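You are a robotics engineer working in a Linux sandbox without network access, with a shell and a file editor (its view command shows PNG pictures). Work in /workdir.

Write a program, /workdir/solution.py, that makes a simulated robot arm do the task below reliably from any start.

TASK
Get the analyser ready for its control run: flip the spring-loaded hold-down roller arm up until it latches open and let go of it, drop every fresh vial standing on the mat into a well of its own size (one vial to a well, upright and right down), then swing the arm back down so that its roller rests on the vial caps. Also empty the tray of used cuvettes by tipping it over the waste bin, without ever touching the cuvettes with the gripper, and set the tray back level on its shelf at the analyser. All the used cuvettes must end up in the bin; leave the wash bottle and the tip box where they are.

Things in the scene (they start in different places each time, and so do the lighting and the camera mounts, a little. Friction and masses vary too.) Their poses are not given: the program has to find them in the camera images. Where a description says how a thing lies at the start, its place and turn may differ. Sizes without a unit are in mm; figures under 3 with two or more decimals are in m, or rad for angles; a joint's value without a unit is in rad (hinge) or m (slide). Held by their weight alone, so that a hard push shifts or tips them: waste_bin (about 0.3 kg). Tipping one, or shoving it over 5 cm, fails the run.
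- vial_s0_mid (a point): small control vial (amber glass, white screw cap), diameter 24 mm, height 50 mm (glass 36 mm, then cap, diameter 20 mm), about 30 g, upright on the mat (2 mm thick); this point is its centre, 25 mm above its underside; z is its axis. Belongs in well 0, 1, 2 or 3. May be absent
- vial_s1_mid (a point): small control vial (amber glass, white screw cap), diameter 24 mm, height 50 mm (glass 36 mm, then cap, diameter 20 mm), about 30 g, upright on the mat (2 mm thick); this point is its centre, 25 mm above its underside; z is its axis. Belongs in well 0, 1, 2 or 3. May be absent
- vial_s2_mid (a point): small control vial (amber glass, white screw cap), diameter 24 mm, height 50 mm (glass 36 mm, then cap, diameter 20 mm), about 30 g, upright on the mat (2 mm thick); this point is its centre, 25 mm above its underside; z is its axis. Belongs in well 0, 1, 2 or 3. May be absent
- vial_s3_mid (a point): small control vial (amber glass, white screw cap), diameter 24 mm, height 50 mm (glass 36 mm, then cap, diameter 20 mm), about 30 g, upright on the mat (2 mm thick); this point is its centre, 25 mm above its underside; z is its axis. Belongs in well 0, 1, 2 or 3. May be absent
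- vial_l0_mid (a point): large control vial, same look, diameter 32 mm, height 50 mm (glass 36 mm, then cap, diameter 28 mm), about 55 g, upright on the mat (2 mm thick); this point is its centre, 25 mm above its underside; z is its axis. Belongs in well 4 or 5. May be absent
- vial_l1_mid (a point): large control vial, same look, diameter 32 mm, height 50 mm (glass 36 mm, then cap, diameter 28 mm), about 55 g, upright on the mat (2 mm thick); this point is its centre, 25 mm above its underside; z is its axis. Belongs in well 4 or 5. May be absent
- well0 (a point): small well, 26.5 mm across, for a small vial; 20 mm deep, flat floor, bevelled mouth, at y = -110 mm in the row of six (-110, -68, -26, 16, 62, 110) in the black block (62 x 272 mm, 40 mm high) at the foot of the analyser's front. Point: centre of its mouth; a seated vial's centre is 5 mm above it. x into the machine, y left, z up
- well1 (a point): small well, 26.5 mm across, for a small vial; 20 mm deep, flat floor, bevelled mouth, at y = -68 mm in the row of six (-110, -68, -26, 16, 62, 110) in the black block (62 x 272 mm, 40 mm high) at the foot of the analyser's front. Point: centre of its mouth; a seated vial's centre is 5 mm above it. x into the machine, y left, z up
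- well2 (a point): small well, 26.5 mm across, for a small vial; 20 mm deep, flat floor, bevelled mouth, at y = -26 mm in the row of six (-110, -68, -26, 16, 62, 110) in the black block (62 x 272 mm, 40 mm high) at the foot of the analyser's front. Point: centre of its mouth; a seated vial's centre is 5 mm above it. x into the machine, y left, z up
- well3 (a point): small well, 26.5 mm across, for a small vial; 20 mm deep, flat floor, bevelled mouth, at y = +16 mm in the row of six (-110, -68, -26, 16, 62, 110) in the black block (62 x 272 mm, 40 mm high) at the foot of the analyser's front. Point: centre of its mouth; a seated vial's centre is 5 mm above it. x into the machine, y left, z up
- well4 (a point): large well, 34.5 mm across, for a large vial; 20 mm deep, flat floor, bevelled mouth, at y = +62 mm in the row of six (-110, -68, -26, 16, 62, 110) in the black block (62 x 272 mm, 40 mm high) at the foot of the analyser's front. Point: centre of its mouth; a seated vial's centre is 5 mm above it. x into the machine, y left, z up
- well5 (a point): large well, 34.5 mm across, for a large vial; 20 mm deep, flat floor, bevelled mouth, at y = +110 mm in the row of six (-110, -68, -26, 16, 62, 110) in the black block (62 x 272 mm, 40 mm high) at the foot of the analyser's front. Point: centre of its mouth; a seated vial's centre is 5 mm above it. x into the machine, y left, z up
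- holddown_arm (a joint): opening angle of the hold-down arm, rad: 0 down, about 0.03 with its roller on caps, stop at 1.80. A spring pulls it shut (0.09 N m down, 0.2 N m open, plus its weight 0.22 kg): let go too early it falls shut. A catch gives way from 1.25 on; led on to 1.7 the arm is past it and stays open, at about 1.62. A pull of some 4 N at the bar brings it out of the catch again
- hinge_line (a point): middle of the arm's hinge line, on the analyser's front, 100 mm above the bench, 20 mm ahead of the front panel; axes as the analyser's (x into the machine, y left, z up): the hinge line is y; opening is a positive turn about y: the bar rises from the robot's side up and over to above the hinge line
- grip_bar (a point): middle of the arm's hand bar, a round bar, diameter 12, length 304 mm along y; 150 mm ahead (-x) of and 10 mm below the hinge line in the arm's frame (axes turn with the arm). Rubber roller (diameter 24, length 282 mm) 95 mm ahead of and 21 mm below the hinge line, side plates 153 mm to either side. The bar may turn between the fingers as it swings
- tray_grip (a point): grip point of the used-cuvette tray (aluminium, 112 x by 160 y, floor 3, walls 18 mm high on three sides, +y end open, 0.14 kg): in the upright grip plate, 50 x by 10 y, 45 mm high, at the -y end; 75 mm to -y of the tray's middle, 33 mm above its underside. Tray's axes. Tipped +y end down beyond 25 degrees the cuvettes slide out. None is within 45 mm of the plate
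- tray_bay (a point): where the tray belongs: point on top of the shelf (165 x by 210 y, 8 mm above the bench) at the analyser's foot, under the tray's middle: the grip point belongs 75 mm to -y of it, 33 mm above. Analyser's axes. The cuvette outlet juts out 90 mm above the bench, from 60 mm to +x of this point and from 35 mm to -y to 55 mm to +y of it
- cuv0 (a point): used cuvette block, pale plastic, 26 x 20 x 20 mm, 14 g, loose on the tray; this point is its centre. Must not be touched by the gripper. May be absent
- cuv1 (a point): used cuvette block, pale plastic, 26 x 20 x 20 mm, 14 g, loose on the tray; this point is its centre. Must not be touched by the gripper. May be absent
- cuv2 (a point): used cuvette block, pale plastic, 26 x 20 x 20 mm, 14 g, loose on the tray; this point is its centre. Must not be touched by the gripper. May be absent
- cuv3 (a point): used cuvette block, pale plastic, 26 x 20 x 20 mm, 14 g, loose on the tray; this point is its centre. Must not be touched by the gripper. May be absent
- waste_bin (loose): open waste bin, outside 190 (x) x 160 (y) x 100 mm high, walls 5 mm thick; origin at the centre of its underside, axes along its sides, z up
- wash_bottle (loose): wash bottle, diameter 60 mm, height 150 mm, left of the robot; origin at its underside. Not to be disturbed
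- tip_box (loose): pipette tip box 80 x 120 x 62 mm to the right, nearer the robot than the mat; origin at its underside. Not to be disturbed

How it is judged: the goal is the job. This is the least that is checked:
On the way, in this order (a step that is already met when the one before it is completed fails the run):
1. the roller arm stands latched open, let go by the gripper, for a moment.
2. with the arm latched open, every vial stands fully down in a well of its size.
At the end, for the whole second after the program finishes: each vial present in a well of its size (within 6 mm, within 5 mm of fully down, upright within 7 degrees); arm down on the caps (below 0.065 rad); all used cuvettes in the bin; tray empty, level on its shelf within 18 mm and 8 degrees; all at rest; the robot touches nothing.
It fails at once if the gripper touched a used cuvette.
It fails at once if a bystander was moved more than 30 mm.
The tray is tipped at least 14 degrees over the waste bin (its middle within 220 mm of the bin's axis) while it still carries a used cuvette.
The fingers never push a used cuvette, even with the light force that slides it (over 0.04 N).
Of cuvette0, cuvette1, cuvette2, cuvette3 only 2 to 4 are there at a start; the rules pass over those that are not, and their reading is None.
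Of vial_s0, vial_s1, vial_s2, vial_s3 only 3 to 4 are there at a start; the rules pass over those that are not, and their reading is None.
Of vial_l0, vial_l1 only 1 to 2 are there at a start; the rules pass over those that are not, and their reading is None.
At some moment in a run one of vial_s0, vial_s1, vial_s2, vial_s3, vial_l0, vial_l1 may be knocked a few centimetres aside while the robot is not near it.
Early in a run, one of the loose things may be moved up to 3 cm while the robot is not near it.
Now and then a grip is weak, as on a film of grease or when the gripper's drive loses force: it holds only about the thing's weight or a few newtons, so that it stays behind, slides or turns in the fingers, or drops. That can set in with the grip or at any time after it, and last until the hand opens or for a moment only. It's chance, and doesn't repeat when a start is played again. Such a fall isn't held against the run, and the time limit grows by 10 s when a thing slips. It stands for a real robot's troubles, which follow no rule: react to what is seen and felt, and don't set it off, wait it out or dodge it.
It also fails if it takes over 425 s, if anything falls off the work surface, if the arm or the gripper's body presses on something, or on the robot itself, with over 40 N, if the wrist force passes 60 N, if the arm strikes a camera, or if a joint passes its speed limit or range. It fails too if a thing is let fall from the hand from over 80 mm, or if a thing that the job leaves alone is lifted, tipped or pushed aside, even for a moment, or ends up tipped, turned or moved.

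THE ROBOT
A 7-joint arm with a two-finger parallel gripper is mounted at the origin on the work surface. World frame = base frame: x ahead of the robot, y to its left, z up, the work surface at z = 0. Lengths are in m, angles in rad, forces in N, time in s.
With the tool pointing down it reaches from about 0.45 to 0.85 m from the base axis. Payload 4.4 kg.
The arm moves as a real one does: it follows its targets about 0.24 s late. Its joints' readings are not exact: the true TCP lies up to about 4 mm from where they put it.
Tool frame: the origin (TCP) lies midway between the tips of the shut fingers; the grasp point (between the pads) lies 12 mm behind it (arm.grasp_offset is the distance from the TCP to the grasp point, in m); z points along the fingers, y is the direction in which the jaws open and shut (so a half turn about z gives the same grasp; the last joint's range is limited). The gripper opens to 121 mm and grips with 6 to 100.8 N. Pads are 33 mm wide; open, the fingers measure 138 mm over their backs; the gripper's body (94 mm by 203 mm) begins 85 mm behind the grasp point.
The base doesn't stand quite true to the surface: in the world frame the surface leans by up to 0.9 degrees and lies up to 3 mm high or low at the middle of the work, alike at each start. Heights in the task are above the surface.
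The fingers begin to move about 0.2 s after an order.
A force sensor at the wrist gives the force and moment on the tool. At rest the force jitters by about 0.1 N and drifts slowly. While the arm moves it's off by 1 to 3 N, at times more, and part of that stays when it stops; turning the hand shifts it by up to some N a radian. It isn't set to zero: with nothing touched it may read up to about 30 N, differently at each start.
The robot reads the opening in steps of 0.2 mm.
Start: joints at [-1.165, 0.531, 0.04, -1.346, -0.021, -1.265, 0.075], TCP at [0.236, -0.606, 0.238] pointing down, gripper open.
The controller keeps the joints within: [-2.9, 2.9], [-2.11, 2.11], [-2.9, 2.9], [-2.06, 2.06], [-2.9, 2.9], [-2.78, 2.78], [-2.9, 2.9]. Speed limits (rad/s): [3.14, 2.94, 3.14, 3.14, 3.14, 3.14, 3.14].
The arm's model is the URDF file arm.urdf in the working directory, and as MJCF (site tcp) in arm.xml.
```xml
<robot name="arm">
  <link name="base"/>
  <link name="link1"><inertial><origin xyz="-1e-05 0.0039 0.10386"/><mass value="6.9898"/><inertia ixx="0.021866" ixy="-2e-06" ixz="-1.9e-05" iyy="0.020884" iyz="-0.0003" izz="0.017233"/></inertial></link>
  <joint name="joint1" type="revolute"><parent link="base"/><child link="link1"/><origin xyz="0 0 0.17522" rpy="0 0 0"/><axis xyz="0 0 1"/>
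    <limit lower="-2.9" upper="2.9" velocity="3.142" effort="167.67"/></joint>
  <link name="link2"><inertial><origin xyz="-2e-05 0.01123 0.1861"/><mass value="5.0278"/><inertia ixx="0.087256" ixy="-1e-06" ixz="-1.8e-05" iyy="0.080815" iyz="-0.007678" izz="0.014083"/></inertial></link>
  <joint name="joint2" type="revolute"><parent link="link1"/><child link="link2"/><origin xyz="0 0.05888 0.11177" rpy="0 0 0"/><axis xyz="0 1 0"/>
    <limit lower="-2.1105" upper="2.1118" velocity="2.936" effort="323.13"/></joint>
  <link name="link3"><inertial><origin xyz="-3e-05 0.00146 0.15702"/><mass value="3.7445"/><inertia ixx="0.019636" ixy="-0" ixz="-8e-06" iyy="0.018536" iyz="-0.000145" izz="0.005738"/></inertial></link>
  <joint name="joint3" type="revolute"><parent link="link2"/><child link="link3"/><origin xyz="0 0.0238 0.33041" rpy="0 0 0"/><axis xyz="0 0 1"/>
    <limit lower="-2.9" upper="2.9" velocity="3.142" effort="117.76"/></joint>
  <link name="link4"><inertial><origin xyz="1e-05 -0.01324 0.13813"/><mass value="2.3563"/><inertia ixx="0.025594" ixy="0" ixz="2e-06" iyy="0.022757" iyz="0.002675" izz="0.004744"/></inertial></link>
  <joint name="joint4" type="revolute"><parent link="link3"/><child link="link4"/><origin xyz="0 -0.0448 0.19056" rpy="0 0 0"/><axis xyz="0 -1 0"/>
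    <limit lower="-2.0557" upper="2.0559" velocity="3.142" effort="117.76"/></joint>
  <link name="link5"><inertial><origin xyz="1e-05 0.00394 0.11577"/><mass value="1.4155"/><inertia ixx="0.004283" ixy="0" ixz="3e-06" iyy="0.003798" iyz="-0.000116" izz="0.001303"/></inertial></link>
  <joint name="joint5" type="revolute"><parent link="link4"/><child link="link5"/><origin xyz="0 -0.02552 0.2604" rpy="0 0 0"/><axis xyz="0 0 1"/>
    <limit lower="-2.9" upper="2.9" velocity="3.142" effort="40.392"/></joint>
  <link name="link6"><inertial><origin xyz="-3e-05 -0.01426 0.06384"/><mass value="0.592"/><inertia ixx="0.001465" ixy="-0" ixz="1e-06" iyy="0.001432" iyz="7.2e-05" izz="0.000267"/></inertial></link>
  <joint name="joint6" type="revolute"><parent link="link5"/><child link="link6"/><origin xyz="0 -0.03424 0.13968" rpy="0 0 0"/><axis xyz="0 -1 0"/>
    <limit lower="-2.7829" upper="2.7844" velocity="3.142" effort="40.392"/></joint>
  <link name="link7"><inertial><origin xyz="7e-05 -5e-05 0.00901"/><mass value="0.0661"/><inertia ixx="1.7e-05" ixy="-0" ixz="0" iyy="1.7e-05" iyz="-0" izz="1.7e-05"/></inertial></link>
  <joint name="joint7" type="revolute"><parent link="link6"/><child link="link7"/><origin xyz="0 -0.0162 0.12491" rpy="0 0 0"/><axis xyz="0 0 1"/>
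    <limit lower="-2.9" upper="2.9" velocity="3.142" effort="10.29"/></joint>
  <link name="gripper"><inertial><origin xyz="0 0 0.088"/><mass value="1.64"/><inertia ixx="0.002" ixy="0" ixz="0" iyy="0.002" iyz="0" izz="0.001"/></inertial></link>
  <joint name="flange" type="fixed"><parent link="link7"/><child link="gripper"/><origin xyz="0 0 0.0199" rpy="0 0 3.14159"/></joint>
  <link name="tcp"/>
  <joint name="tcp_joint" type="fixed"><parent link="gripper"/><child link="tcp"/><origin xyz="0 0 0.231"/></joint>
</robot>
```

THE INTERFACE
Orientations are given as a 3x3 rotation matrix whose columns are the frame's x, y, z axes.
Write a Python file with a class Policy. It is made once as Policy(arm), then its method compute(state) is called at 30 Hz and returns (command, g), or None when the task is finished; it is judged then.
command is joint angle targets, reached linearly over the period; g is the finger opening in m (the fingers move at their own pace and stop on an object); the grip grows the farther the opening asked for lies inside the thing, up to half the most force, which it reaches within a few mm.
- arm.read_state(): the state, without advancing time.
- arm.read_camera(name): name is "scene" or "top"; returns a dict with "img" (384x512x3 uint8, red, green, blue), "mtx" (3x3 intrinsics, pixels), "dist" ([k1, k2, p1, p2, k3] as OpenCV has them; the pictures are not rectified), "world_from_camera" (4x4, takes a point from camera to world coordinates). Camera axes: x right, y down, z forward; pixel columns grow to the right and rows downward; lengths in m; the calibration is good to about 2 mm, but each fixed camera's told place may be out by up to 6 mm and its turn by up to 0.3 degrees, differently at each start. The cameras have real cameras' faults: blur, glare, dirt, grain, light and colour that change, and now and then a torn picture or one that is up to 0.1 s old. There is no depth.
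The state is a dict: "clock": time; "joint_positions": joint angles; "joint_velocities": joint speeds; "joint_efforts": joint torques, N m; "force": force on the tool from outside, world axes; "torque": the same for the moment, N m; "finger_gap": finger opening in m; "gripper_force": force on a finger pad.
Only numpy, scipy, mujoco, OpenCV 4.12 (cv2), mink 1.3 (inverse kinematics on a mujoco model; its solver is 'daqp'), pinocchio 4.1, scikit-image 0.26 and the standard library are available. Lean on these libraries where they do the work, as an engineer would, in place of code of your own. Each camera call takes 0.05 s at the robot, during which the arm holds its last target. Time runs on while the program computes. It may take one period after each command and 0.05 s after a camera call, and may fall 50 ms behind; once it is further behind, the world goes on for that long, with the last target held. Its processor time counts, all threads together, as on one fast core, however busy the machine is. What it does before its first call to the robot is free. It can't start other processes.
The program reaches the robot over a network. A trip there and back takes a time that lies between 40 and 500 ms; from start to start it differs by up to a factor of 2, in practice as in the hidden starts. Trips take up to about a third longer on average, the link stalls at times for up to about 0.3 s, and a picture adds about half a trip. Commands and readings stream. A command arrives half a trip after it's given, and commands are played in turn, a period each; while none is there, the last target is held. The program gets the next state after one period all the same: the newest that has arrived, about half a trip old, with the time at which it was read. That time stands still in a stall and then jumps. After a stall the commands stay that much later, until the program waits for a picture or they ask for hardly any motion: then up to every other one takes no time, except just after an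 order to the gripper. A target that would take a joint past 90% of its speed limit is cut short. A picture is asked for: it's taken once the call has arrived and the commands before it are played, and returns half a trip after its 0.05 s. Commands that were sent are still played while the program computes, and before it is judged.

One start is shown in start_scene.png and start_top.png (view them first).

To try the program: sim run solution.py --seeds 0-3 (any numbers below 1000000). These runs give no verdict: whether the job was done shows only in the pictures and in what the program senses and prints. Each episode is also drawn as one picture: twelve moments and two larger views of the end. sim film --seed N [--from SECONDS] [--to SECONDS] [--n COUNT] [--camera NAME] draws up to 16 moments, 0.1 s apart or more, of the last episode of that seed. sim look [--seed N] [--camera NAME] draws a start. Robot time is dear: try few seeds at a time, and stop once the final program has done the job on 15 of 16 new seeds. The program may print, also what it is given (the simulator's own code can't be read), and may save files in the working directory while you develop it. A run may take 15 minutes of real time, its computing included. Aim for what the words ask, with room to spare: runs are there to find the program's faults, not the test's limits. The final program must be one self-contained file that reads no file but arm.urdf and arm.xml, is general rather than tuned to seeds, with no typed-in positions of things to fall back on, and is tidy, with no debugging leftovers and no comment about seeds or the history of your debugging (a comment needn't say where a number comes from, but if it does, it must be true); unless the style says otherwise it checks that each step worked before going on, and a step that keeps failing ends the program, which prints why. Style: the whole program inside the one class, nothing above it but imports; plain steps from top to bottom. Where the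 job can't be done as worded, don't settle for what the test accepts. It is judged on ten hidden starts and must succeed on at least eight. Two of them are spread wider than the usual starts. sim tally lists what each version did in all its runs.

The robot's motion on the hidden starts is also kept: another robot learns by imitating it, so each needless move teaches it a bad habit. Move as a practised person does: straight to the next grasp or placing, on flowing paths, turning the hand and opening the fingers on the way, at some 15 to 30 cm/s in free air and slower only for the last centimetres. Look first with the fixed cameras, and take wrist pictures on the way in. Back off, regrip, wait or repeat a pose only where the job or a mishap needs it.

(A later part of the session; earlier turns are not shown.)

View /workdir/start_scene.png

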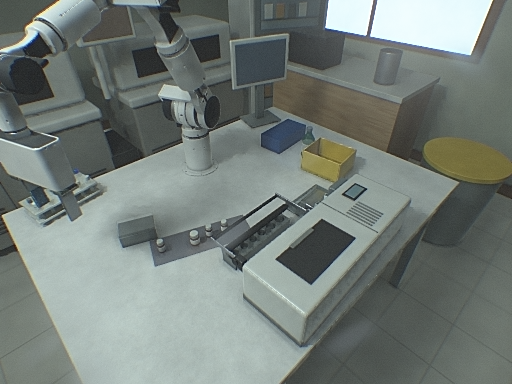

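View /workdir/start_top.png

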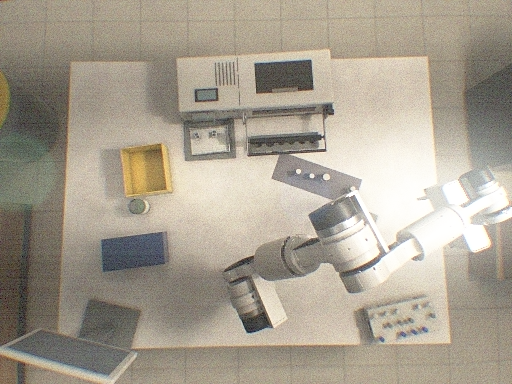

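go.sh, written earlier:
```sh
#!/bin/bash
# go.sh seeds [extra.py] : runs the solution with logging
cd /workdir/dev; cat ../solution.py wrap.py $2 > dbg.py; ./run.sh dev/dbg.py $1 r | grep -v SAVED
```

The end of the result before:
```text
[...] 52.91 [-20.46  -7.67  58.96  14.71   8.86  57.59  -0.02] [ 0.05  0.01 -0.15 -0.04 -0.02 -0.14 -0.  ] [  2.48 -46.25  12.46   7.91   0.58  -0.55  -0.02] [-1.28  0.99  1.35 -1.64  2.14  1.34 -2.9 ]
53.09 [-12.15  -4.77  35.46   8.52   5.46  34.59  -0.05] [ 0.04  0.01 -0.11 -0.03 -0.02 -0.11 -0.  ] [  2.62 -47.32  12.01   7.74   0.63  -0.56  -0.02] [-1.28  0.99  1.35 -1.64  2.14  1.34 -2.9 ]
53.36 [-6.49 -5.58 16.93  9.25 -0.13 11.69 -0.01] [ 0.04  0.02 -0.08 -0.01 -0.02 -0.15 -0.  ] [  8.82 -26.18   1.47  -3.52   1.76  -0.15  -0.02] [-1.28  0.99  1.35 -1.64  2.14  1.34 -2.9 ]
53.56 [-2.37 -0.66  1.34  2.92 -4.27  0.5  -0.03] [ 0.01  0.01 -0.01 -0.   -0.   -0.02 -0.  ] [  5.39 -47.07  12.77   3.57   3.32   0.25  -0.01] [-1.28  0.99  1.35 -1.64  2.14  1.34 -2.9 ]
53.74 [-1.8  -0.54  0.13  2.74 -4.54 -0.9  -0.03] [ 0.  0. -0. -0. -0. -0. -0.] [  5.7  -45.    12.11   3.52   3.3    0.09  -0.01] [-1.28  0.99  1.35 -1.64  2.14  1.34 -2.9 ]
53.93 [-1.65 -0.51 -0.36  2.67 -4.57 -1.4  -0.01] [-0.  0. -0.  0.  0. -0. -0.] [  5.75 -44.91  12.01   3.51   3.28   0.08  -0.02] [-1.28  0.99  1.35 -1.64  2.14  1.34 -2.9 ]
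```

```bash
cd /workdir/dev && cat > t.py <<'E'
from off import *
for n in ['r30','r32','r33','r34','r35','r0','r1','r3','r5','r27']:
    L,_=loadlog(n)
    for tag in ['open_arm','load_vials','stand_up','close_arm','empty_tray']:
        Q=np.array([l['q'] for l in L if tag in l['tag']])
        if len(Q): print(n,tag.ljust(10),Q.min(0),Q.max(0))
E
python t.py
```

```text
r30 open_arm   [-1.16  0.48 -0.55 -1.73 -0.02 -1.35  0.08] [-0.06  0.75  0.04 -1.12  0.47 -0.83  0.98]
r30 load_vials [-0.42  0.39 -0.55 -2.01  0.24 -1.42 -1.24] [ 0.59  0.88 -0.55 -1.08  0.57 -0.62  0.99]
r30 close_arm  [-0.54  0.44 -0.55 -1.85 -0.   -1.37 -0.94] [-0.26  0.88  0.   -1.21  0.51 -0.76  1.22]
r30 empty_tray [-0.43  0.36 -0.   -1.92 -0.48 -1.87 -0.32] [ 0.93  0.9   0.   -1.03 -0.   -0.66  1.13]
r32 open_arm   [-1.16  0.47 -0.71 -1.71 -0.02 -1.4   0.08] [ 0.17  0.83  0.04 -1.07  0.62 -0.89  1.  ]
r32 load_vials [ 0.03  0.57 -0.71 -2.01  0.41 -1.45 -0.99] [ 0.74  0.92 -0.71 -1.03  0.75 -0.68  1.01]
r32 close_arm  [-0.34  0.45 -0.71 -1.85 -0.01 -1.38 -0.92] [ 0.02  0.92  0.   -1.19  0.66 -0.76  1.31]
r32 empty_tray [-0.28  0.38 -0.   -1.85 -0.53 -1.66 -0.22] [ 0.87  0.73  0.   -1.38 -0.01 -0.7   1.24]
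r33 open_arm   [-1.16  0.43 -0.54 -1.81 -0.02 -1.32  0.08] [ 0.12  0.72  0.04 -1.18  0.45 -0.79  1.18]
r33 load_vials [-0.23  0.5  -0.54 -2.01  0.28 -1.38 -1.06] [ 0.4   0.82 -0.54 -1.14  0.57 -0.61  1.18]
r33 close_arm  [-0.39  0.41 -0.54 -1.93 -0.01 -1.34 -0.77] [-0.09  0.82  0.   -1.28  0.5  -0.71  1.42]
r33 empty_tray [-0.24  0.37 -0.   -1.93 -0.48 -1.75 -0.07] [ 0.85  0.8   0.   -1.26 -0.01 -0.7   1.38]
r34 open_arm   [-1.16  0.42 -0.35 -1.81 -0.02 -1.32  0.08] [-0.02  0.68  0.04 -1.16  0.28 -0.76  1.21]
r34 load_vials [-0.38  0.38 -0.74 -1.99 -0.8  -1.39 -0.88] [ 0.58  1.01 -0.35 -1.12  0.34 -0.56  1.22]
r34 close_arm  [-0.27  0.42 -0.35 -1.88 -0.01 -1.37 -0.4 ] [ 0.08  0.69  0.   -1.22  0.31 -0.74  1.36]
r34 empty_tray [-0.27  0.29 -0.   -1.89 -0.41 -1.75 -0.14] [ 1.    0.73  0.   -1.37 -0.01 -0.71  1.31]
r35 open_arm   [-1.16  0.45 -0.47 -1.74 -0.02 -1.35  0.08] [ 0.04  0.74  0.04 -1.11  0.4  -0.81  1.1 ]
r35 load_vials [-0.44  0.41 -0.94 -2.05 -1.01 -1.42 -1.26] [ 0.66  1.18 -0.47 -1.07  0.48 -0.34  1.12]
r35 close_arm  [-0.34  0.45 -0.47 -1.85 -0.01 -1.38 -0.76] [-0.08  0.81  0.   -1.18  0.43 -0.76  1.3 ]
r35 empty_tray [-0.28  0.4  -0.   -1.85 -0.49 -1.92 -0.23] [ 0.99  0.97  0.   -0.9  -0.01 -0.7   1.23]
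r0 open_arm   [-1.16  0.42 -0.35 -1.8  -0.02 -1.32  0.08] [-0.01  0.69  0.04 -1.15  0.28 -0.77  1.29]
r0 load_vials [-0.46  0.48 -0.35 -1.96  0.17 -1.39 -0.88] [ 0.18  0.77 -0.35 -1.11  0.35 -0.61  1.29]
r0 close_arm  [-0.26  0.43 -0.35 -1.88 -0.01 -1.38 -0.32] [ 0.09  0.7   0.   -1.2   0.31 -0.74  1.44]
r0 empty_tray [-0.26  0.29 -0.   -1.89 -0.36 -1.82 -0.06] [ 1.01  0.78  0.   -1.28 -0.01 -0.74  1.4 ]
r1 open_arm   [-1.16  0.44 -0.6  -1.74 -0.02 -1.37  0.08] [ 0.16  0.78  0.04 -1.1   0.52 -0.85  1.07]
r1 load_vials [-0.32  0.53 -0.6  -2.01  0.33 -1.43 -1.26] [ 0.35  0.86 -0.6  -1.06  0.64 -0.63  1.08]
r1 close_arm  [-0.3   0.45 -0.6  -1.86 -0.01 -1.38 -0.82] [ 0.02  0.86  0.   -1.19  0.56 -0.75  1.33]
r1 empty_tray [-0.24  0.21 -0.   -2.   -0.45 -1.6  -0.19] [ 1.    0.66  0.   -1.64 -0.01 -0.7   1.27]
r3 open_arm   [-1.16  0.42 -0.57 -1.83 -0.02 -1.31  0.08] [ 0.16  0.71  0.04 -1.21  0.48 -0.79  1.13]
r3 load_vials [-0.21  0.5  -0.57 -2.01  0.28 -1.37 -1.09] [ 0.42  0.82 -0.57 -1.17  0.59 -0.63  1.14]
r3 close_arm  [-0.23  0.38 -0.57 -1.95 -0.01 -1.34 -0.56] [ 0.26  0.75  0.   -1.3   0.52 -0.71  1.38]
r3 empty_tray [-0.23  0.35 -0.   -1.95 -0.54 -1.73 -0.12] [ 0.81  0.82  0.   -1.21 -0.01 -0.67  1.33]
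r5 open_arm   [-1.16  0.45 -0.71 -1.74 -0.02 -1.39  0.08] [ 0.23  0.82  0.04 -1.08  0.62 -0.88  1.12]
r5 load_vials [-0.22  0.57 -0.71 -2.02  0.4  -1.45 -1.18] [ 0.4   0.91 -0.71 -1.04  0.75 -0.67  1.13]
r5 close_arm  [-0.36  0.44 -0.71 -1.88 -0.01 -1.38 -0.85] [-0.    0.91  0.   -1.2   0.66 -0.74  1.43]
r5 empty_tray [-0.22  0.29 -0.   -1.9  -0.39 -1.76 -0.06] [ 1.    0.74  0.   -1.35 -0.01 -0.73  1.39]
r27 open_arm   [-1.16  0.46 -0.68 -1.72 -0.02 -1.39  0.08] [ 0.16  0.82  0.04 -1.07  0.59 -0.88  1.09]
r27 stand_up   [-0.44  0.56 -1.14 -2.06  0.38 -1.57 -2.9 ] [ 0.76  1.07 -0.4  -1.59  1.27 -0.66  0.16]
```

```bash
cd /workdir/dev && cat > t.py <<'E'
from ed import Ed
with Ed() as e:
    e.rep('''        self.limits = [mink.ConfigurationLimit(model),''','''        model.joint("joint6").range[1] = -0.2       # keeps the wrist from flipping over
        self.limits = [mink.ConfigurationLimit(model, min_distance_from_limits=0.025),''')
E
python t.py; cat > kin.py <<'E'
from off import *
P=policy()
class K(P):
    def grip(s,w,gap=None):
        s.hand=s.with_gap(s.hand,w-.001); yield from s.hold(.3); return w<.03
    def hand_is_empty(s): return False
rng=np.random.default_rng(0)
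for seed in range(16):
    p,V=start(K,seed); p.look_at_the_bench(); p.vials=[]
    for _ in p.move((p.pose([-.15,0,.25],.04,yaw=-1.5),.3),(p.pose([-.16,.3,.19],.04),.3)): pass
    v=dict(place=np.array([rng.uniform(-.27,-.16),rng.uniform(-.2,.15)]),heading=rng.uniform(0,6.28))
    def run(g):
        E=[];Q=[]
        for q,_ in g:
            t,a=p.hand_frame(q); R=p.turned(0)@__import__('scipy').spatial.transform.Rotation.from_euler('ZXY',p.hand[3:6]).as_matrix()*[1,-1,-1]
            E.append([np.linalg.norm(t-p.hand[:3])*1e3,np.linalg.norm(a-R)/1.41,p.hand[2]]); Q.append(q)
        E=np.array(E);Q=np.array(Q); return E[:,:2].max(0),E[E[:,2]<.035,:2].max(0) if (E[:,2]<.035).any() else 0,Q.min(0),Q.max(0),abs(np.diff(Q,axis=0)).max()*30
    try: print(seed,'%.1f'%v['heading'],*run(p.stand_up(v,[])))
    except p.GiveUp as e: print(seed,e); continue
    print('   after',*run(p.move((p.raised(p.hand,.1),.16),(p.pose([-.16,.3,.19],.04),.27),(p.pose([-.24,-.13-p.origin[1],.1],.04),.27),(p.pose([-.24,-.13-p.origin[1],.026],.04),.1))))
E
python kin.py
```

```text
0 0.3 [39.24  0.07] [0.43 0.  ] [-0.57  0.44 -0.63 -2.03  0.17 -1.46 -2.88] [ 0.56  1.   -0.18 -1.66  1.03 -0.6   0.96] 2.200000000000024
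   after [10.72  0.02] [0.43 0.  ] [-0.48  0.45 -1.46 -2.03  0.33 -1.52 -2.88] [ 0.93  1.05 -0.36 -1.56  1.15 -0.63 -0.05] 2.2000000000000144
1 5.7 [1.8 0. ] [1.8 0. ] [-0.5   0.49 -1.17 -2.03  0.31 -1.86 -2.88] [ 0.78  1.33 -0.34 -1.49  1.26 -0.85  0.33] 2.200000000000004
   after [1.31 0.  ] [1.07 0.  ] [-0.5   0.71 -1.73 -1.97  0.68 -1.63 -2.88] [ 0.97  1.25 -0.34 -1.57  1.32 -0.94 -0.46] 2.200000000000004
2 3.4 [17.    0.02] [0.68 0.  ] [-0.5   0.44 -1.38 -2.03  0.17 -1.54 -2.88] [ 0.59  1.15 -0.32 -1.65  1.44 -0.65  0.24] 2.200000000000011
   after [0. 0.] [0. 0.] [-0.31  0.51 -0.69 -2.02  0.39 -1.58 -0.81] [ 0.76  1.06 -0.69 -1.59  1.06 -0.67  0.29] 1.0566234656193914
3 0.0 [29.64  0.05] [0.88 0.  ] [-0.58  0.45 -0.87 -2.03  0.27 -1.65 -2.88] [ 0.8   1.17 -0.25 -1.63  1.09 -0.73  0.54] 2.2000000000000175
   after [8.51 0.01] [0.88 0.  ] [-0.58  0.54 -1.67 -2.03  0.48 -1.55 -2.88] [ 1.02  1.19 -0.25 -1.67  1.26 -0.74 -0.24] 2.200000000000011
4 4.6 [11.17  0.02] [0.62 0.  ] [-0.52  0.48 -1.3  -2.03  0.25 -1.57 -2.88] [ 0.85  1.09 -0.3  -1.61  1.38 -0.64  0.3 ] 2.2000000000000175
   after [0. 0.] [0. 0.] [-0.33  0.49 -0.68 -2.02  0.38 -1.61 -0.9 ] [ 0.94  1.07 -0.68 -1.6   1.01 -0.66  0.3 ] 1.0511062611081192
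5 3.4 [7.16 0.01] [0.74 0.  ] [-0.47  0.56 -1.27 -2.03  0.41 -1.62 -2.88] [ 0.81  1.12 -0.36 -1.58  1.38 -0.7   0.12] 2.200000000000004
   after [0. 0.] [0. 0.] [-0.27  0.57 -0.77 -1.96  0.46 -1.66 -0.91] [ 0.82  1.12 -0.77 -1.54  1.1  -0.73  0.25] 1.061221701350747
6 0.2 [32.21  0.05] [0.74 0.  ] [-0.54  0.43 -0.78 -2.03  0.2  -1.58 -2.88] [ 0.76  1.1  -0.29 -1.64  1.07 -0.67  0.69] 2.200000000000011
   after [8.92 0.01] [0.74 0.  ] [-0.54  0.51 -1.55 -2.03  0.43 -1.55 -2.88] [ 1.08  1.11 -0.29 -1.58  1.22 -0.69 -0.04] 2.200000000000011
7 4.1 [11.66  0.02] [0.87 0.  ] [-0.49  0.49 -1.36 -2.03  0.26 -1.65 -2.88] [ 0.72  1.15 -0.33 -1.6   1.43 -0.72  0.19] 2.200000000000004
   after [0. 0.] [0. 0.] [-0.25  0.59 -0.83 -1.98  0.5  -1.68 -0.96] [ 0.86  1.15 -0.83 -1.56  1.13 -0.76  0.21] 1.0863256822171532
8 6.3 [28.19  0.05] [0.47 0.  ] [-0.53  0.41 -0.62 -2.03  0.16 -1.53 -2.88] [ 0.73  1.05 -0.26 -1.6   0.95 -0.61  0.74] 2.200000000000024
   after [11.76  0.02] [0.47 0.  ] [-0.53  0.44 -1.39 -2.03  0.32 -1.57 -2.88] [ 1.12  0.95 -0.3  -1.62  1.08 -0.64  0.  ] 2.2000000000000175
9 4.1 [2.99 0.  ] [0.14 0.  ] [-0.47  0.42 -0.99 -2.03  0.16 -1.47 -2.88] [ 0.56  0.98 -0.35 -1.57  1.12 -0.56  0.27] 2.200000000000004
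   after [0. 0.] [0. 0.] [-0.44  0.42 -0.44 -2.01  0.2  -1.53 -0.69] [ 0.58  0.98 -0.44 -1.57  0.85 -0.6   0.36] 1.0049720813066805
10 0.8 [37.99  0.07] [0.24 0.  ] [-0.64  0.45 -0.54 -2.03  0.17 -1.43 -2.88] [ 0.55  0.98 -0.06 -1.64  0.97 -0.58  1.01] 2.200000000000024
   after [12.43  0.02] [0.24 0.  ] [-0.46  0.42 -1.38 -2.02  0.27 -1.49 -2.88] [ 0.93  0.98 -0.38 -1.57  1.08 -0.61 -0.03] 2.200000000000011
11 1.9 [22.65  0.03] [1.15 0.  ] [-0.53  0.56 -1.45 -2.03  0.42 -1.61 -2.88] [ 0.83  1.22 -0.29 -1.65  1.46 -0.7   0.37] 2.200000000000004
   after [0. 0.] [0. 0.] [-0.27  0.55 -0.8  -2.02  0.47 -1.64 -0.91] [ 0.83  1.12 -0.8  -1.59  1.12 -0.72  0.23] 1.0864637774140768
12 5.9 [35.69  0.06] [0.69 0.  ] [-0.52  0.52 -0.74 -2.03  0.33 -1.55 -2.88] [ 0.79  1.07 -0.32 -1.65  1.07 -0.66  0.79] 2.200000000000011
   after [11.53  0.02] [0.69 0.  ] [-0.52  0.5  -1.63 -2.03  0.41 -1.55 -2.88] [ 0.98  1.18 -0.32 -1.57  1.26 -0.68 -0.09] 2.200000000000031
13 2.0 [2.6 0. ] [0.22 0.  ] [-0.5   0.38 -0.97 -2.03  0.15 -1.5  -2.88] [ 0.56  1.   -0.32 -1.56  1.09 -0.56  0.37] 2.1999999999999975
   after [0. 0.] [0. 0.] [-0.43  0.41 -0.47 -2.01  0.21 -1.56 -0.78] [ 0.61  1.   -0.47 -1.57  0.84 -0.6   0.31] 1.016110387489245
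14 2.5 [17.74  0.03] [0.87 0.  ] [-0.55  0.39 -1.43 -2.03  0.2  -1.63 -2.88] [ 0.48  1.21 -0.27 -1.61  1.44 -0.71  0.05] 2.200000000000004
   after [0. 0.] [0. 0.] [-0.28  0.53 -0.81 -2.02  0.44 -1.67 -1.01] [ 0.66  1.13 -0.81 -1.58  1.08 -0.72  0.15] 0.9156412296474937
15 3.9 [14.97  0.02] [0.6 0. ] [-0.48  0.55 -1.37 -2.03  0.38 -1.52 -2.88] [ 0.79  1.15 -0.34 -1.61  1.45 -0.63  0.18] 2.200000000000004
   after [0. 0.] [0. 0.] [-0.32  0.51 -0.66 -2.01  0.37 -1.56 -0.75] [ 0.77  1.04 -0.66 -1.57  1.05 -0.66  0.33] 1.0850651871796821
```

```bash
cd /workdir/dev && for sw in 1.2 1.5; do sed "s/    try: print/    p.swivel=$sw\n    try: print/" kin.py > kin2.py; python kin2.py | grep -v after| cut -c1-130; done
```

```text
0 0.3 [14.81  0.02] [1.56 0.  ] [-0.47  0.46 -1.2  -2.03  0.17 -1.97 -2.88] [ 0.56  1.42 -0.35 -1.58  1.39 -0.96  0.43] 2.20000000
1 5.7 [3.56 0.01] [1.31 0.  ] [-0.5   0.49 -1.24 -2.03  0.31 -1.99 -2.88] [ 0.8   1.44 -0.34 -1.48  1.34 -0.93  0.21] 2.2000000000
2 3.4 [16.3   0.02] [2.7  0.01] [-0.5   0.44 -1.55 -2.03  0.17 -1.97 -2.88] [ 0.63  1.42 -0.33 -1.59  1.52 -0.95  0.24] 2.19999999
3 0.0 [18.71  0.02] [1.41 0.  ] [-0.57  0.45 -1.2  -2.03  0.27 -1.96 -2.88] [ 0.8   1.43 -0.26 -1.6   1.33 -0.97  0.23] 2.20000000
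4 4.6 [9.76 0.01] [1.45 0.  ] [-0.52  0.51 -1.48 -2.03  0.25 -1.97 -2.88] [ 0.85  1.43 -0.3  -1.56  1.48 -0.97  0.3 ] 2.2000000000
5 3.4 [5.16 0.01] [1.5 0. ] [-0.46  0.59 -1.43 -2.03  0.41 -1.98 -2.88] [ 0.82  1.42 -0.37 -1.54  1.48 -1.01  0.04] 2.200000000000
6 0.2 [16.77  0.02] [1.46 0.  ] [-0.54  0.46 -1.2  -2.03  0.2  -1.96 -2.88] [ 0.77  1.43 -0.3  -1.59  1.34 -0.91  0.31] 2.20000000
7 4.1 [10.83  0.02] [1.63 0.  ] [-0.48  0.5  -1.5  -2.03  0.26 -1.97 -2.88] [ 0.74  1.42 -0.34 -1.57  1.5  -0.94  0.19] 2.20000000
8 6.3 [4.62 0.01] [1.35 0.  ] [-0.52  0.42 -1.2  -2.03  0.16 -1.98 -2.88] [ 0.74  1.44 -0.31 -1.53  1.32 -0.92  0.29] 2.2000000000
9 4.1 [1.36 0.  ] [1.36 0.  ] [-0.47  0.42 -1.34 -2.    0.16 -2.   -2.88] [ 0.56  1.43 -0.36 -1.47  1.43 -0.94  0.11] 2.2000000000
10 0.8 [8.5  0.01] [1.5 0. ] [-0.45  0.46 -1.2  -2.03  0.17 -1.97 -2.88] [ 0.55  1.43 -0.35 -1.55  1.39 -0.96  0.41] 2.20000000000
11 1.9 [22.36  0.03] [3.38 0.01] [-0.52  0.57 -1.57 -2.03  0.42 -1.96 -2.88] [ 0.83  1.42 -0.3  -1.62  1.52 -1.02  0.1 ] 2.2000000
12 5.9 [18.23  0.02] [1.53 0.  ] [-0.51  0.53 -1.2  -2.03  0.33 -1.96 -2.88] [ 0.82  1.43 -0.33 -1.6   1.36 -0.98  0.37] 2.2000000
13 2.0 [1.32 0.  ] [1.32 0.  ] [-0.49  0.39 -1.33 -2.    0.15 -2.   -2.88] [ 0.57  1.44 -0.33 -1.46  1.41 -0.9   0.09] 2.200000000
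14 2.5 [17.42  0.02] [1.49 0.  ] [-0.55  0.39 -1.55 -2.03  0.2  -1.97 -2.88] [ 0.48  1.43 -0.27 -1.56  1.5  -0.95 -0.03] 2.2000000
15 3.9 [14.24  0.02] [2.82 0.01] [-0.48  0.58 -1.54 -2.03  0.38 -1.97 -2.88] [ 0.79  1.42 -0.35 -1.58  1.53 -1.03  0.11] 2.2000000
0 0.3 [11.53  0.02] [2.12 0.01] [-0.46  0.46 -1.54 -2.03  0.17 -2.28 -2.88] [ 0.58  1.68 -0.35 -1.57  1.57 -0.99  0.25] 2.20000000
1 5.7 [8.09 0.02] [1.76 0.  ] [-0.49  0.49 -1.5  -2.03  0.31 -2.26 -2.88] [ 0.84  1.67 -0.34 -1.47  1.51 -0.99  0.04] 2.2000000000
2 3.4 [16.55  0.02] [3.33 0.01] [-0.49  0.44 -1.69 -2.03  0.17 -2.28 -2.88] [ 0.69  1.68 -0.33 -1.58  1.58 -0.98  0.24] 2.20000000
3 0.0 [15.82  0.02] [1.86 0.  ] [-0.57  0.45 -1.5  -2.03  0.27 -2.26 -2.88] [ 0.83  1.69 -0.26 -1.58  1.48 -0.99  0.12] 2.20000000
4 4.6 [9.92 0.01] [1.95 0.01] [-0.51  0.51 -1.68 -2.03  0.25 -2.27 -2.88] [ 0.85  1.67 -0.31 -1.55  1.57 -0.99  0.3 ] 2.2000000000
5 3.4 [5.52 0.01] [2.03 0.01] [-0.46  0.59 -1.74 -2.03  0.41 -2.27 -2.88] [ 0.85  1.67 -0.37 -1.53  1.62 -1.07  0.04] 2.2000000000
6 0.2 [13.72  0.02] [1.94 0.01] [-0.53  0.46 -1.5  -2.03  0.2  -2.27 -2.88] [ 0.81  1.68 -0.3  -1.58  1.5  -0.96  0.31] 2.20000000
7 4.1 [11.1   0.02] [2.28 0.01] [-0.48  0.5  -1.68 -2.03  0.26 -2.27 -2.88] [ 0.77  1.67 -0.35 -1.55  1.58 -0.98  0.19] 2.20000000
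8 6.3 [9.44 0.02] [1.8 0. ] [-0.52  0.42 -1.5  -2.03  0.16 -2.26 -2.88] [ 0.77  1.68 -0.31 -1.52  1.5  -0.96  0.29] 2.200000000000
9 4.1 [2.32 0.  ] [1.84 0.  ] [-0.46  0.42 -1.69 -2.    0.16 -2.27 -2.88] [ 0.58  1.66 -0.36 -1.46  1.59 -0.95  0.11] 2.2000000000
10 0.8 [10.21  0.02] [2.05 0.01] [-0.45  0.46 -1.53 -2.03  0.17 -2.28 -2.88] [ 0.58  1.67 -0.35 -1.54  1.57 -0.99  0.23] 2.2000000
11 1.9 [22.49  0.03] [4.02 0.01] [-0.52  0.57 -1.65 -2.03  0.42 -2.28 -2.88] [ 0.83  1.68 -0.3  -1.61  1.55 -1.06  0.06] 2.2000000
12 5.9 [15.21  0.02] [2.05 0.01] [-0.51  0.53 -1.5  -2.03  0.33 -2.28 -2.88] [ 0.87  1.68 -0.33 -1.59  1.53 -1.03  0.18] 2.2000000
13 2.0 [3.3  0.01] [1.77 0.  ] [-0.49  0.39 -1.68 -2.    0.15 -2.26 -2.88] [ 0.61  1.66 -0.33 -1.45  1.58 -0.9   0.09] 2.200000000
14 2.5 [17.56  0.03] [2.03 0.01] [-0.54  0.39 -1.65 -2.03  0.2  -2.27 -2.88] [ 0.48  1.68 -0.28 -1.54  1.54 -0.97 -0.03] 2.2000000
15 3.9 [14.65  0.02] [3.44 0.01] [-0.47  0.58 -1.72 -2.03  0.38 -2.28 -2.88] [ 0.79  1.67 -0.36 -1.57  1.6  -1.06  0.11] 2.2000000
```

```bash
cd /workdir/dev && cat > t.py <<'E'
from ed import Ed
with Ed() as e:
    e.rep('''                return
            yield self.order(pose)
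''','''                return
            for _ in range(4):      # slows down where the joints cannot keep up
                yield self.order(pose)
                if np.linalg.norm(self.reach.compute_error(self.ordered)[:3]) < 0.003:
                    break
''')
E
python t.py; python kin.py | cut -c1-50 | paste - -
cat > topple.py <<'E'
Wrap=Policy
class Policy(Wrap):
    done=False
    def load_a_vial(s,way_out,just_counted):
        if len(s.vials)>1 or s.done: return (yield from super().load_a_vial(way_out,just_counted))
        s.done=True; v=s.vials.pop(); g=s.vial_grasp(v,0)
        rng=np.random.default_rng(int(s.origin[0]*1e6))
        yield from s.move(*way_out,(s.raised(g,.06),.27),(g,.08))
        yield from s.grip(v['size']); s.swivel=.6
        h=s.pose([-.24+rng.uniform(-.02,.02),-.13-s.origin[1],.06],s.hand[6],yaw=-1.57+rng.uniform(-.3,.3),pitch=1.12)
        yield from s.move((s.raised(s.hand,.06),.16),(s.raised(h,.03),.2),(s.raised(h,-.025),.1)); yield from s.release(.06); yield from s.hold(.5)
        yield from s.move((s.raised(s.hand,.08),.16))
        s.say('TOPPLED',v['size'])
        return False
E
./go.sh 36,37 topple.py | grep -v -e corr -e conf
```

```text
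0 0.3 [13.48  0.02] [0.43 0.  ] [-0.48  0.44 -1.2 	   after [4.34 0.01] [0.43 0.  ] [-0.48  0.42 -1.2
1 5.7 [1.8 0. ] [1.8 0. ] [-0.5   0.49 -1.17 -2.03	   after [1.31 0.  ] [1.07 0.  ] [-0.5   0.71 -1.7
2 3.4 [17.33  0.02] [0.68 0.  ] [-0.5   0.44 -1.3 	   after [0. 0.] [0. 0.] [-0.31  0.51 -0.69 -2.02 
3 0.0 [16.48  0.02] [0.88 0.  ] [-0.58  0.45 -1.32	   after [4.9  0.01] [0.88 0.  ] [-0.58  0.54 -1.6
4 4.6 [11.48  0.02] [0.62 0.  ] [-0.52  0.48 -1.22	   after [0. 0.] [0. 0.] [-0.33  0.49 -0.68 -2.02 
5 3.4 [7.07 0.01] [0.74 0.  ] [-0.47  0.56 -1.2  -	   after [0. 0.] [0. 0.] [-0.27  0.57 -0.77 -1.96 
6 0.2 [14.79  0.02] [0.74 0.  ] [-0.54  0.43 -1.27	   after [3.91 0.01] [0.74 0.  ] [-0.54  0.51 -1.6
7 4.1 [11.98  0.02] [0.87 0.  ] [-0.49  0.49 -1.28	   after [0. 0.] [0. 0.] [-0.25  0.59 -0.83 -1.98 
8 6.3 [5.9  0.01] [0.47 0.  ] [-0.53  0.41 -1.05 -	   after [4.04 0.01] [0.47 0.  ] [-0.53  0.44 -1.3
9 4.1 [2.99 0.  ] [0.14 0.  ] [-0.47  0.42 -0.99 -	   after [0. 0.] [0. 0.] [-0.44  0.42 -0.44 -2.01 
10 0.8 [8.59 0.01] [0.24 0.  ] [-0.46  0.45 -1.08 	   after [4.77 0.01] [0.24 0.  ] [-0.46  0.39 -1.1
11 1.9 [22.95  0.03] [1.15 0.  ] [-0.53  0.56 -1.3	   after [0. 0.] [0. 0.] [-0.27  0.55 -0.8  -2.02 
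12 5.9 [16.34  0.02] [0.69 0.  ] [-0.52  0.52 -1.2	   after [4.05 0.01] [0.69 0.  ] [-0.52  0.5  -1.4
13 2.0 [2.6 0. ] [0.22 0.  ] [-0.5   0.38 -0.97 -2	   after [0. 0.] [0. 0.] [-0.43  0.41 -0.47 -2.01 
14 2.5 [18.11  0.03] [0.87 0.  ] [-0.55  0.39 -1.3	   after [0. 0.] [0. 0.] [-0.28  0.53 -0.81 -2.02 
15 3.9 [15.54  0.02] [0.6 0. ] [-0.48  0.55 -1.26 	   after [0. 0.] [0. 0.] [-0.32  0.51 -0.66 -2.01 
seed 36: ran (88.38 s, 0.61 s of it while the program computed)
  peaks (forces smoothed over 0.04 s; joint_speed as a share of its limit): {'wrist_N': 15.17, 'joint_speed': 0.69}
  printed:
    0.7 list sw 0.58 L(-303,-107)? s(-283,-54)? s(-262,-5)? s(-201,87)?
    6.8 release peak 18 F [  1.1   2.1 -13.4] gap 11.5 f 24.1
    8.3 up True
    8.3 list sw 0.59 s(-331,-151) L(-303,-107) s(-283,-54) s(-263,-5) s(-201,87)
    14.4 release peak 3 F [-0.1 -0.4 -0.5] gap 23.4 f 17.5
    20.2 release peak 8 F [ 1.1 -0.2 -0.1] gap 23.4 f 17.5
    26.4 release peak 7 F [ 2.   0.7 -0.6] gap 23.4 f 17.7
    33.2 release peak 6 F [ 2.6  0.  -1.3] gap 31.4 f 19.0
    40.0 release peak 7 F [-0.8  0.1 -0.9] gap 23.4 f 18.1
    42.0 TOPPLED 0.024
    44.8 list sw 0.60 
    44.8 fallen {'place': array([-0.25,  0.09]), 'heading': np.float64(4.974188368183839)}
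    48.0 grip False gap 31.0 f 0.0 yaw -1.31
    48.6 grip True gap 23.9 f 8.0 yaw -1.31
    50.0 release peak 2 F [-0.3  0.7 -0.6] gap 23.6 f 25.3
    57.3 release peak 5 F [ 0.1  0.6 -1. ] gap 23.4 f 19.3
    61.1 list sw 0.94 s(-236,97)
    67.4 release peak 8 F [-0.   0.8  0.8] gap 23.4 f 17.4
    73.5 release peak 16 F [-1.3 -5.  -0.8] gap 11.2 f 11.4
    74.9 up False
    74.9 rise -0.7
    74.9 tray [-4.   0.5 40. ] contrast 0.31
    74.9 bin [-0.14  0.57] yaw 0.0
    84.2 release peak 7 F [-0.7 -0.2 -1.6] gap 10.0 f 18.8
    87.0 tray [  1.5  -1.5 -35. ] contrast 0.04
    Done.
seed 37: ran (94.32 s, 0.75 s of it while the program computed)
  peaks (forces smoothed over 0.04 s; joint_speed as a share of its limit): {'wrist_N': 13.51, 'joint_speed': 0.7}
  printed:
    0.7 list sw 0.52 s(-314,-100)? L(-288,-54)? s(-265,-2)? s(-229,100)? L(-211,152)?
    7.1 release peak 12 F [-5.   1.9 -5.9] gap 11.5 f 26.8
    8.6 up True
    8.6 list sw 0.52 s(-314,-100) L(-288,-54) s(-265,-2) s(-229,100) L(-211,152)
    14.7 release peak 3 F [-0.  -0.  -0.7] gap 31.4 f 19.0
    20.5 release peak 6 F [ 1.4  0.  -1.3] gap 23.4 f 17.3
    26.4 release peak 8 F [ 0.7  0.1 -0. ] gap 23.4 f 17.6
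    32.7 release peak 7 F [ 1.  -1.4 -0.3] gap 31.4 f 19.0
    39.2 release peak 7 F [-0.2  1.3  0.8] gap 23.4 f 18.0
    41.2 TOPPLED 0.024
    44.1 list sw 0.60 s(-233,16)?
    The vial slipped from the fingers.
    51.2 list sw 0.60 
    51.2 fallen {'place': array([-0.23,  0.03]), 'heading': np.float64(4.71238898038469)}
    54.7 grip False gap 31.0 f 0.0 yaw -1.57
    56.6 release peak 2 F [-0.6  0.4 -0.8] gap 23.6 f 25.3
    62.7 release peak 9 F [ 2.1 -3.  -1.7] gap 23.4 f 20.4
    66.7 list sw 0.60 s(-237,38)
    72.9 release peak 8 F [0.3 0.2 0.1] gap 23.4 f 17.5
    79.1 release peak 14 F [ 0.1  0.1 -0.7] gap 11.2 f 11.2
    80.5 up False
    80.5 rise -1.7
    80.5 tray [ -9.   2. -50.] contrast 0.48
    80.5 bin [-0.17  0.61] yaw 0.0
    90.1 release peak 7 F [ 0.4  0.1 -1.5] gap 10.0 f 18.8
    92.8 tray [  5.5   1.  -20. ] contrast 0.06
    Done.
seed 36 drawn, picture: /workdir/pics/film_46_36.png
seed 37 drawn, picture: /workdir/pics/film_46_37.png
2 run
```

```bash
cd /workdir/dev && cat > t.py <<'E'
from off import *
P=policy(open('solution.py').read().replace("        if best[0] < 0.18:","        self.dbg=best[0]\n        if best[0] < 0.0:"))
for n in ['r36','r37','r27','r20','r21','r22','r23','r24','r25','r26','r30','r31','r34','r35','r32','r33']:
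    p,V,L=replay(P,n); tops=[v for v in V if v['name']=='top']; o=[]
    for k,v in enumerate(tops):
        p.arm_angle=v['rec']['arm_angle']
        if k and (k==1 or p.arm_angle>1):
            p.arm_angle=1.62; f=p.find_fallen_vial(v,[]); o.append('%.2f(%.0f,%.0f)'%(p.dbg,*f['place']*1e3))
    print(n,*o)
E
python t.py
```

View /workdir/pics/film_46_37.png

```text
r36 0.12(-332,-150) 0.33(-254,87) 0.03(-215,107) 0.05(-148,-146)
r37 0.27(-227,92) 0.37(-230,31) 0.34(-230,25) 0.10(-227,37) 0.10(-146,149)
r27 0.09(-257,-31) 0.31(-151,129) 0.33(-276,-17)
r20 0.09(-215,-202) 0.11(-216,-202)
r21 0.13(-244,-98) 0.12(-242,-96) 0.12(-243,-97) 0.11(-239,-149)
r22 0.11(-241,-55) 0.12(-241,3)
r23 0.22(-276,-232) 0.21(-268,-244) 0.16(-289,-214) 0.07(-153,57)
r24 0.13(-212,-187) 0.13(-224,-241)
r25 0.11(-189,-184) 0.11(-205,-93)
r26 0.08(-221,-107) 0.08(-221,-107)
r30 0.11(-248,-155) 0.12(-249,-155) 0.03(-251,4)
r31 0.13(-189,-207) 0.10(-213,-201) 0.05(-282,-203)
r34 0.14(-199,-10) 0.14(-220,-150) 0.07(-269,-191)
r35 0.12(-249,25) 0.06(-341,-211) 0.16(-246,6)
r32 0.14(-219,205) 0.08(-149,130)
r33 0.10(-248,-140) 0.10(-248,-8)
```

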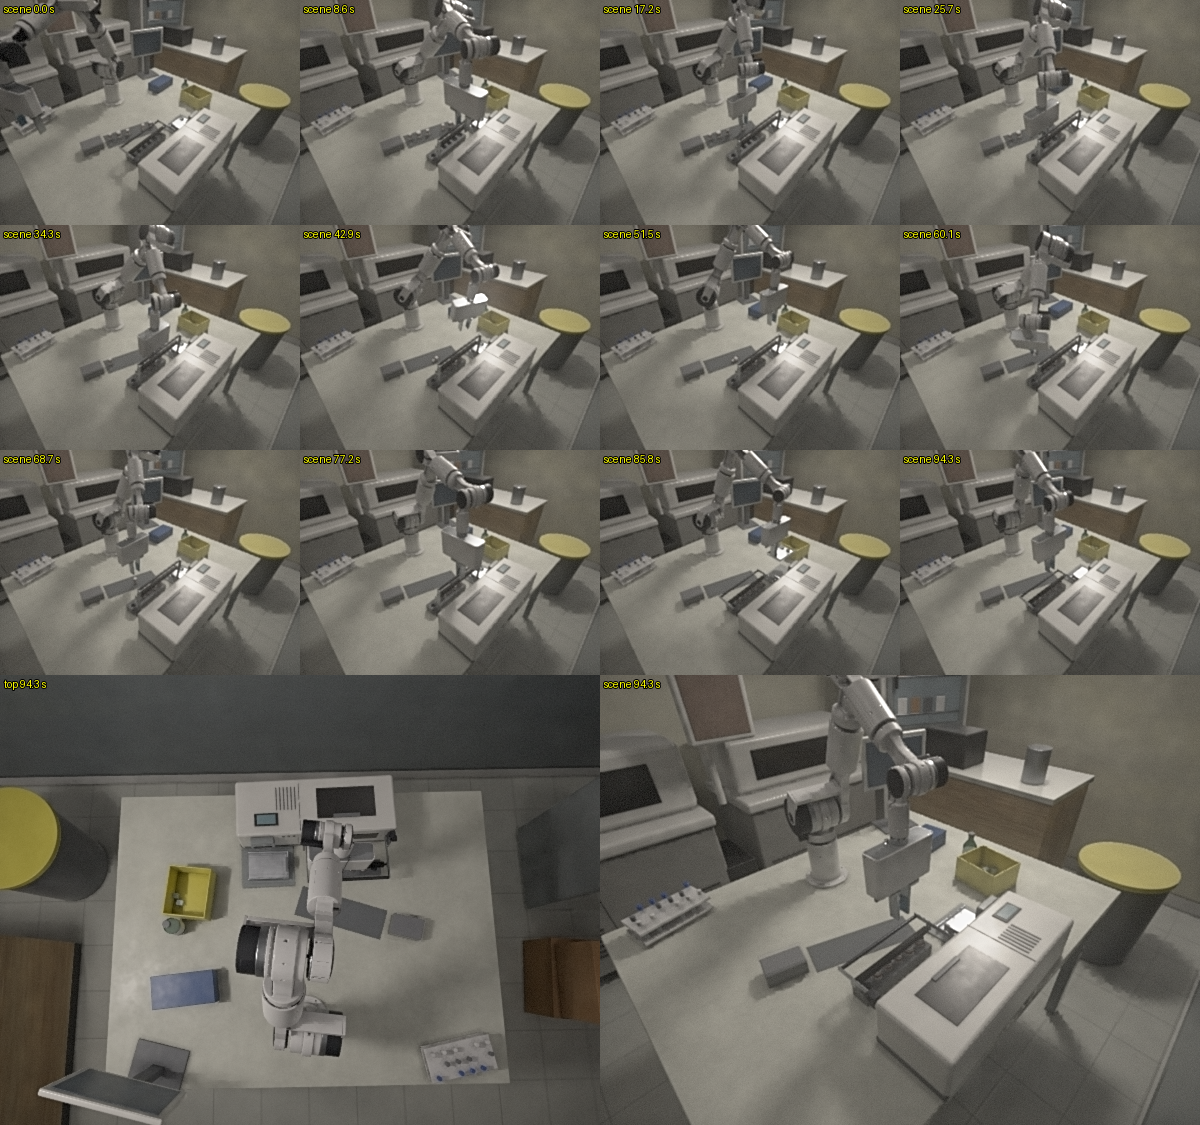

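```bash
cd /workdir/dev && cat > t.py <<'E'
from ed import Ed
import re
with Ed() as e:
    e.rep('''        for vial in self.vials:
            vial["just_seen"] = False
        sure = [vial for vial in self.vials if vial["sure"]]
        fallen = self.find_fallen_vial(top, sure) if self.loaded() + len(sure) < self.vial_count else None
        if fallen:
            self.vials = [vial for vial in sure if np.linalg.norm(vial["place"] - fallen["place"]) > 0.024]
        return fallen
''','''        standing = [vial for vial in self.vials if vial["sure"] and vial["just_seen"]]
        fallen = self.find_fallen_vial(top, standing) if self.loaded() + len(standing) < self.vial_count else None
        if fallen:
            self.vials = [vial for vial in self.vials
                          if vial["sure"] and np.linalg.norm(vial["place"] - fallen["place"]) > 0.024]
        for vial in self.vials:
            vial["just_seen"] = False       # the hand has a long way back, so it looks again on arriving
        return fallen
''')
    e.rep("best[0] < 0.18","best[0] < 0.22")
    def take(name):
        m=re.search(r'(    @staticmethod\n)?    def %s\(.*?(?=\n    (def |@static|# ---)|\Z)'%name,e.s,re.S); t=m.group(0); e.fn(name,''); return t
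    c=take('circle'); e.rep("    def edge_normals(",c+"\n    def edge_normals(")
    c=take('plan_view'); e.rep("    @staticmethod\n    def turned(",c+"\n    @staticmethod\n    def turned(")
    c=take('loaded'); e.rep("    def list_vials(",c+"\n    def list_vials(")
    e.rep('''    FAST, BRISK, NEAR, SLOW = 0.27, 0.16, 0.08, 0.045   # hand speeds, m/s
    TURN_RATE = 1.5                                 # rad/s''','''    FAST, BRISK, NEAR, SLOW = 0.27, 0.16, 0.08, 0.045       # hand speeds, m/s
    TURN_RATE = 1.5                                 # rad/s''')
    e.rep("# Measured over many starts, in pictures and by touch.","# The rig, and the analyser's own parts in its frame, as measured in pictures and by touch.")
    e.rep('''0.4114, 0.008)

''','''0.4114, 0.008)
    BAY = np.array([-0.0645, 0.306, 0.008])

''')
    e.rep('''underside
    BAY = np.array([-0.0645, 0.306, 0.008])
''','''underside
''')
    e.rep('''        self.hand = np.r_[tcp, Rotation.from_matrix(axes * [1, -1, -1]).as_euler("ZXY"), self.state["finger_gap"], -joints[2]]
''','''        angles = Rotation.from_matrix(axes * [1, -1, -1]).as_euler("ZXY")
        self.hand = np.r_[tcp, angles, self.state["finger_gap"], -joints[2]]
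''')
E
python t.py; cd ..; awk 'length>120{print NR": "length": "$0}' solution.py; wc -l solution.py; python -m pyflakes solution.py 2>&1 | head
```

```text
170: 138:         yield from self.move(*way_out, (self.raised(grasp, 0.055), self.FAST), (self.raised(grasp, 0.02), self.BRISK), (grasp, self.NEAR))
195: 122:                              (self.raised(mouth, 0.005), self.NEAR), (self.raised(mouth, -0.016), self.SLOW), until=watch)
226: 128:         grasps = [self.pose(place + aside * self.turned(yaw)[:, 1], gap, yaw=yaw) for yaw in np.radians(np.arange(-90, 91, 10))]
246: 127:             block = self.sample(top["grey"], self.project(top, seat + np.array([[[-0.025, 0, -0.03], [0.026, 0.012, -0.03]]])))
275: 137:         yield from self.move(*way_out, (self.raised(grasp, 0.09), self.FAST), (self.raised(grasp, 0.03), self.BRISK), (grasp, self.NEAR))
310: 121:             way_up = [(self.pose([self.hand[0] - 0.01, self.hand[1], 0.11], self.hand[6], yaw=self.hand[3]), self.BRISK),
312: 122:                       (self.pose([-0.06, 0, 0.28], self.BAR_OPENING, yaw=-1.3), self.FAST)] if self.hand[2] < 0.21 else []
317: 133:                 yield from self.move(*[(at_bar(angle, self.hand[6]), self.BRISK if angle > 0.15 else self.SLOW) for angle in angles],
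365: 126:         yield from self.move((clear, self.BRISK), (self.raised(wide, 0.125), self.FAST), (self.raised(wide, 0.04), self.FAST),
392: 129:             poses = [self.tray_hold(lip, height, yaw, tilt, lip=True) for height, tilt in ((0.17, 0), (0.135, 0.4), (0.11, 0.8))]
436: 127:             velocity = mink.solve_ik(self.ordered, [self.reach, self.elbow], self.PERIOD / 2, "daqp", 1e-5, limits=self.limits)
445: 129:             times.append(times[-1] + max(np.linalg.norm(change[:3]) / speed, np.linalg.norm(change[3:6]) / self.TURN_RATE, 1e-3))
521: 124:             yield self.order(self.with_gap(self.hand, max(self.hand[6] - 0.0013 * (tick > 2), vial["size"] - self.SQUEEZE)))
539: 130:         slopes = np.transpose([((self.project(view, places + 0.001 * way) - here) * normals).sum(1) / 0.001 for way in np.eye(3)])
568: 137:         rises = (0.001 * ((pixels - here) * normals).sum(1) / per_mm)[(weights > 0.5) & self.visible(scene, edge[:, :3], with_arm=False)]
780: 131:             misses = [(((self.project(view, model[:, :3]) - pixels) * normals).sum(1) + bleed * (model[:, 6] == 1)) * weights / 0.2
788: 130:             edges = [self.find_edges(view, model[:, :3], model[:, 3:6], model[:, 6], reach) for view, model in zip(views, models)]
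791: 122:             result = least_squares(misfit, fit, args=(edges,), x_scale=np.r_[[0.003] * 3, spread], ftol=1e-3, max_nfev=12)
934 solution.py
```

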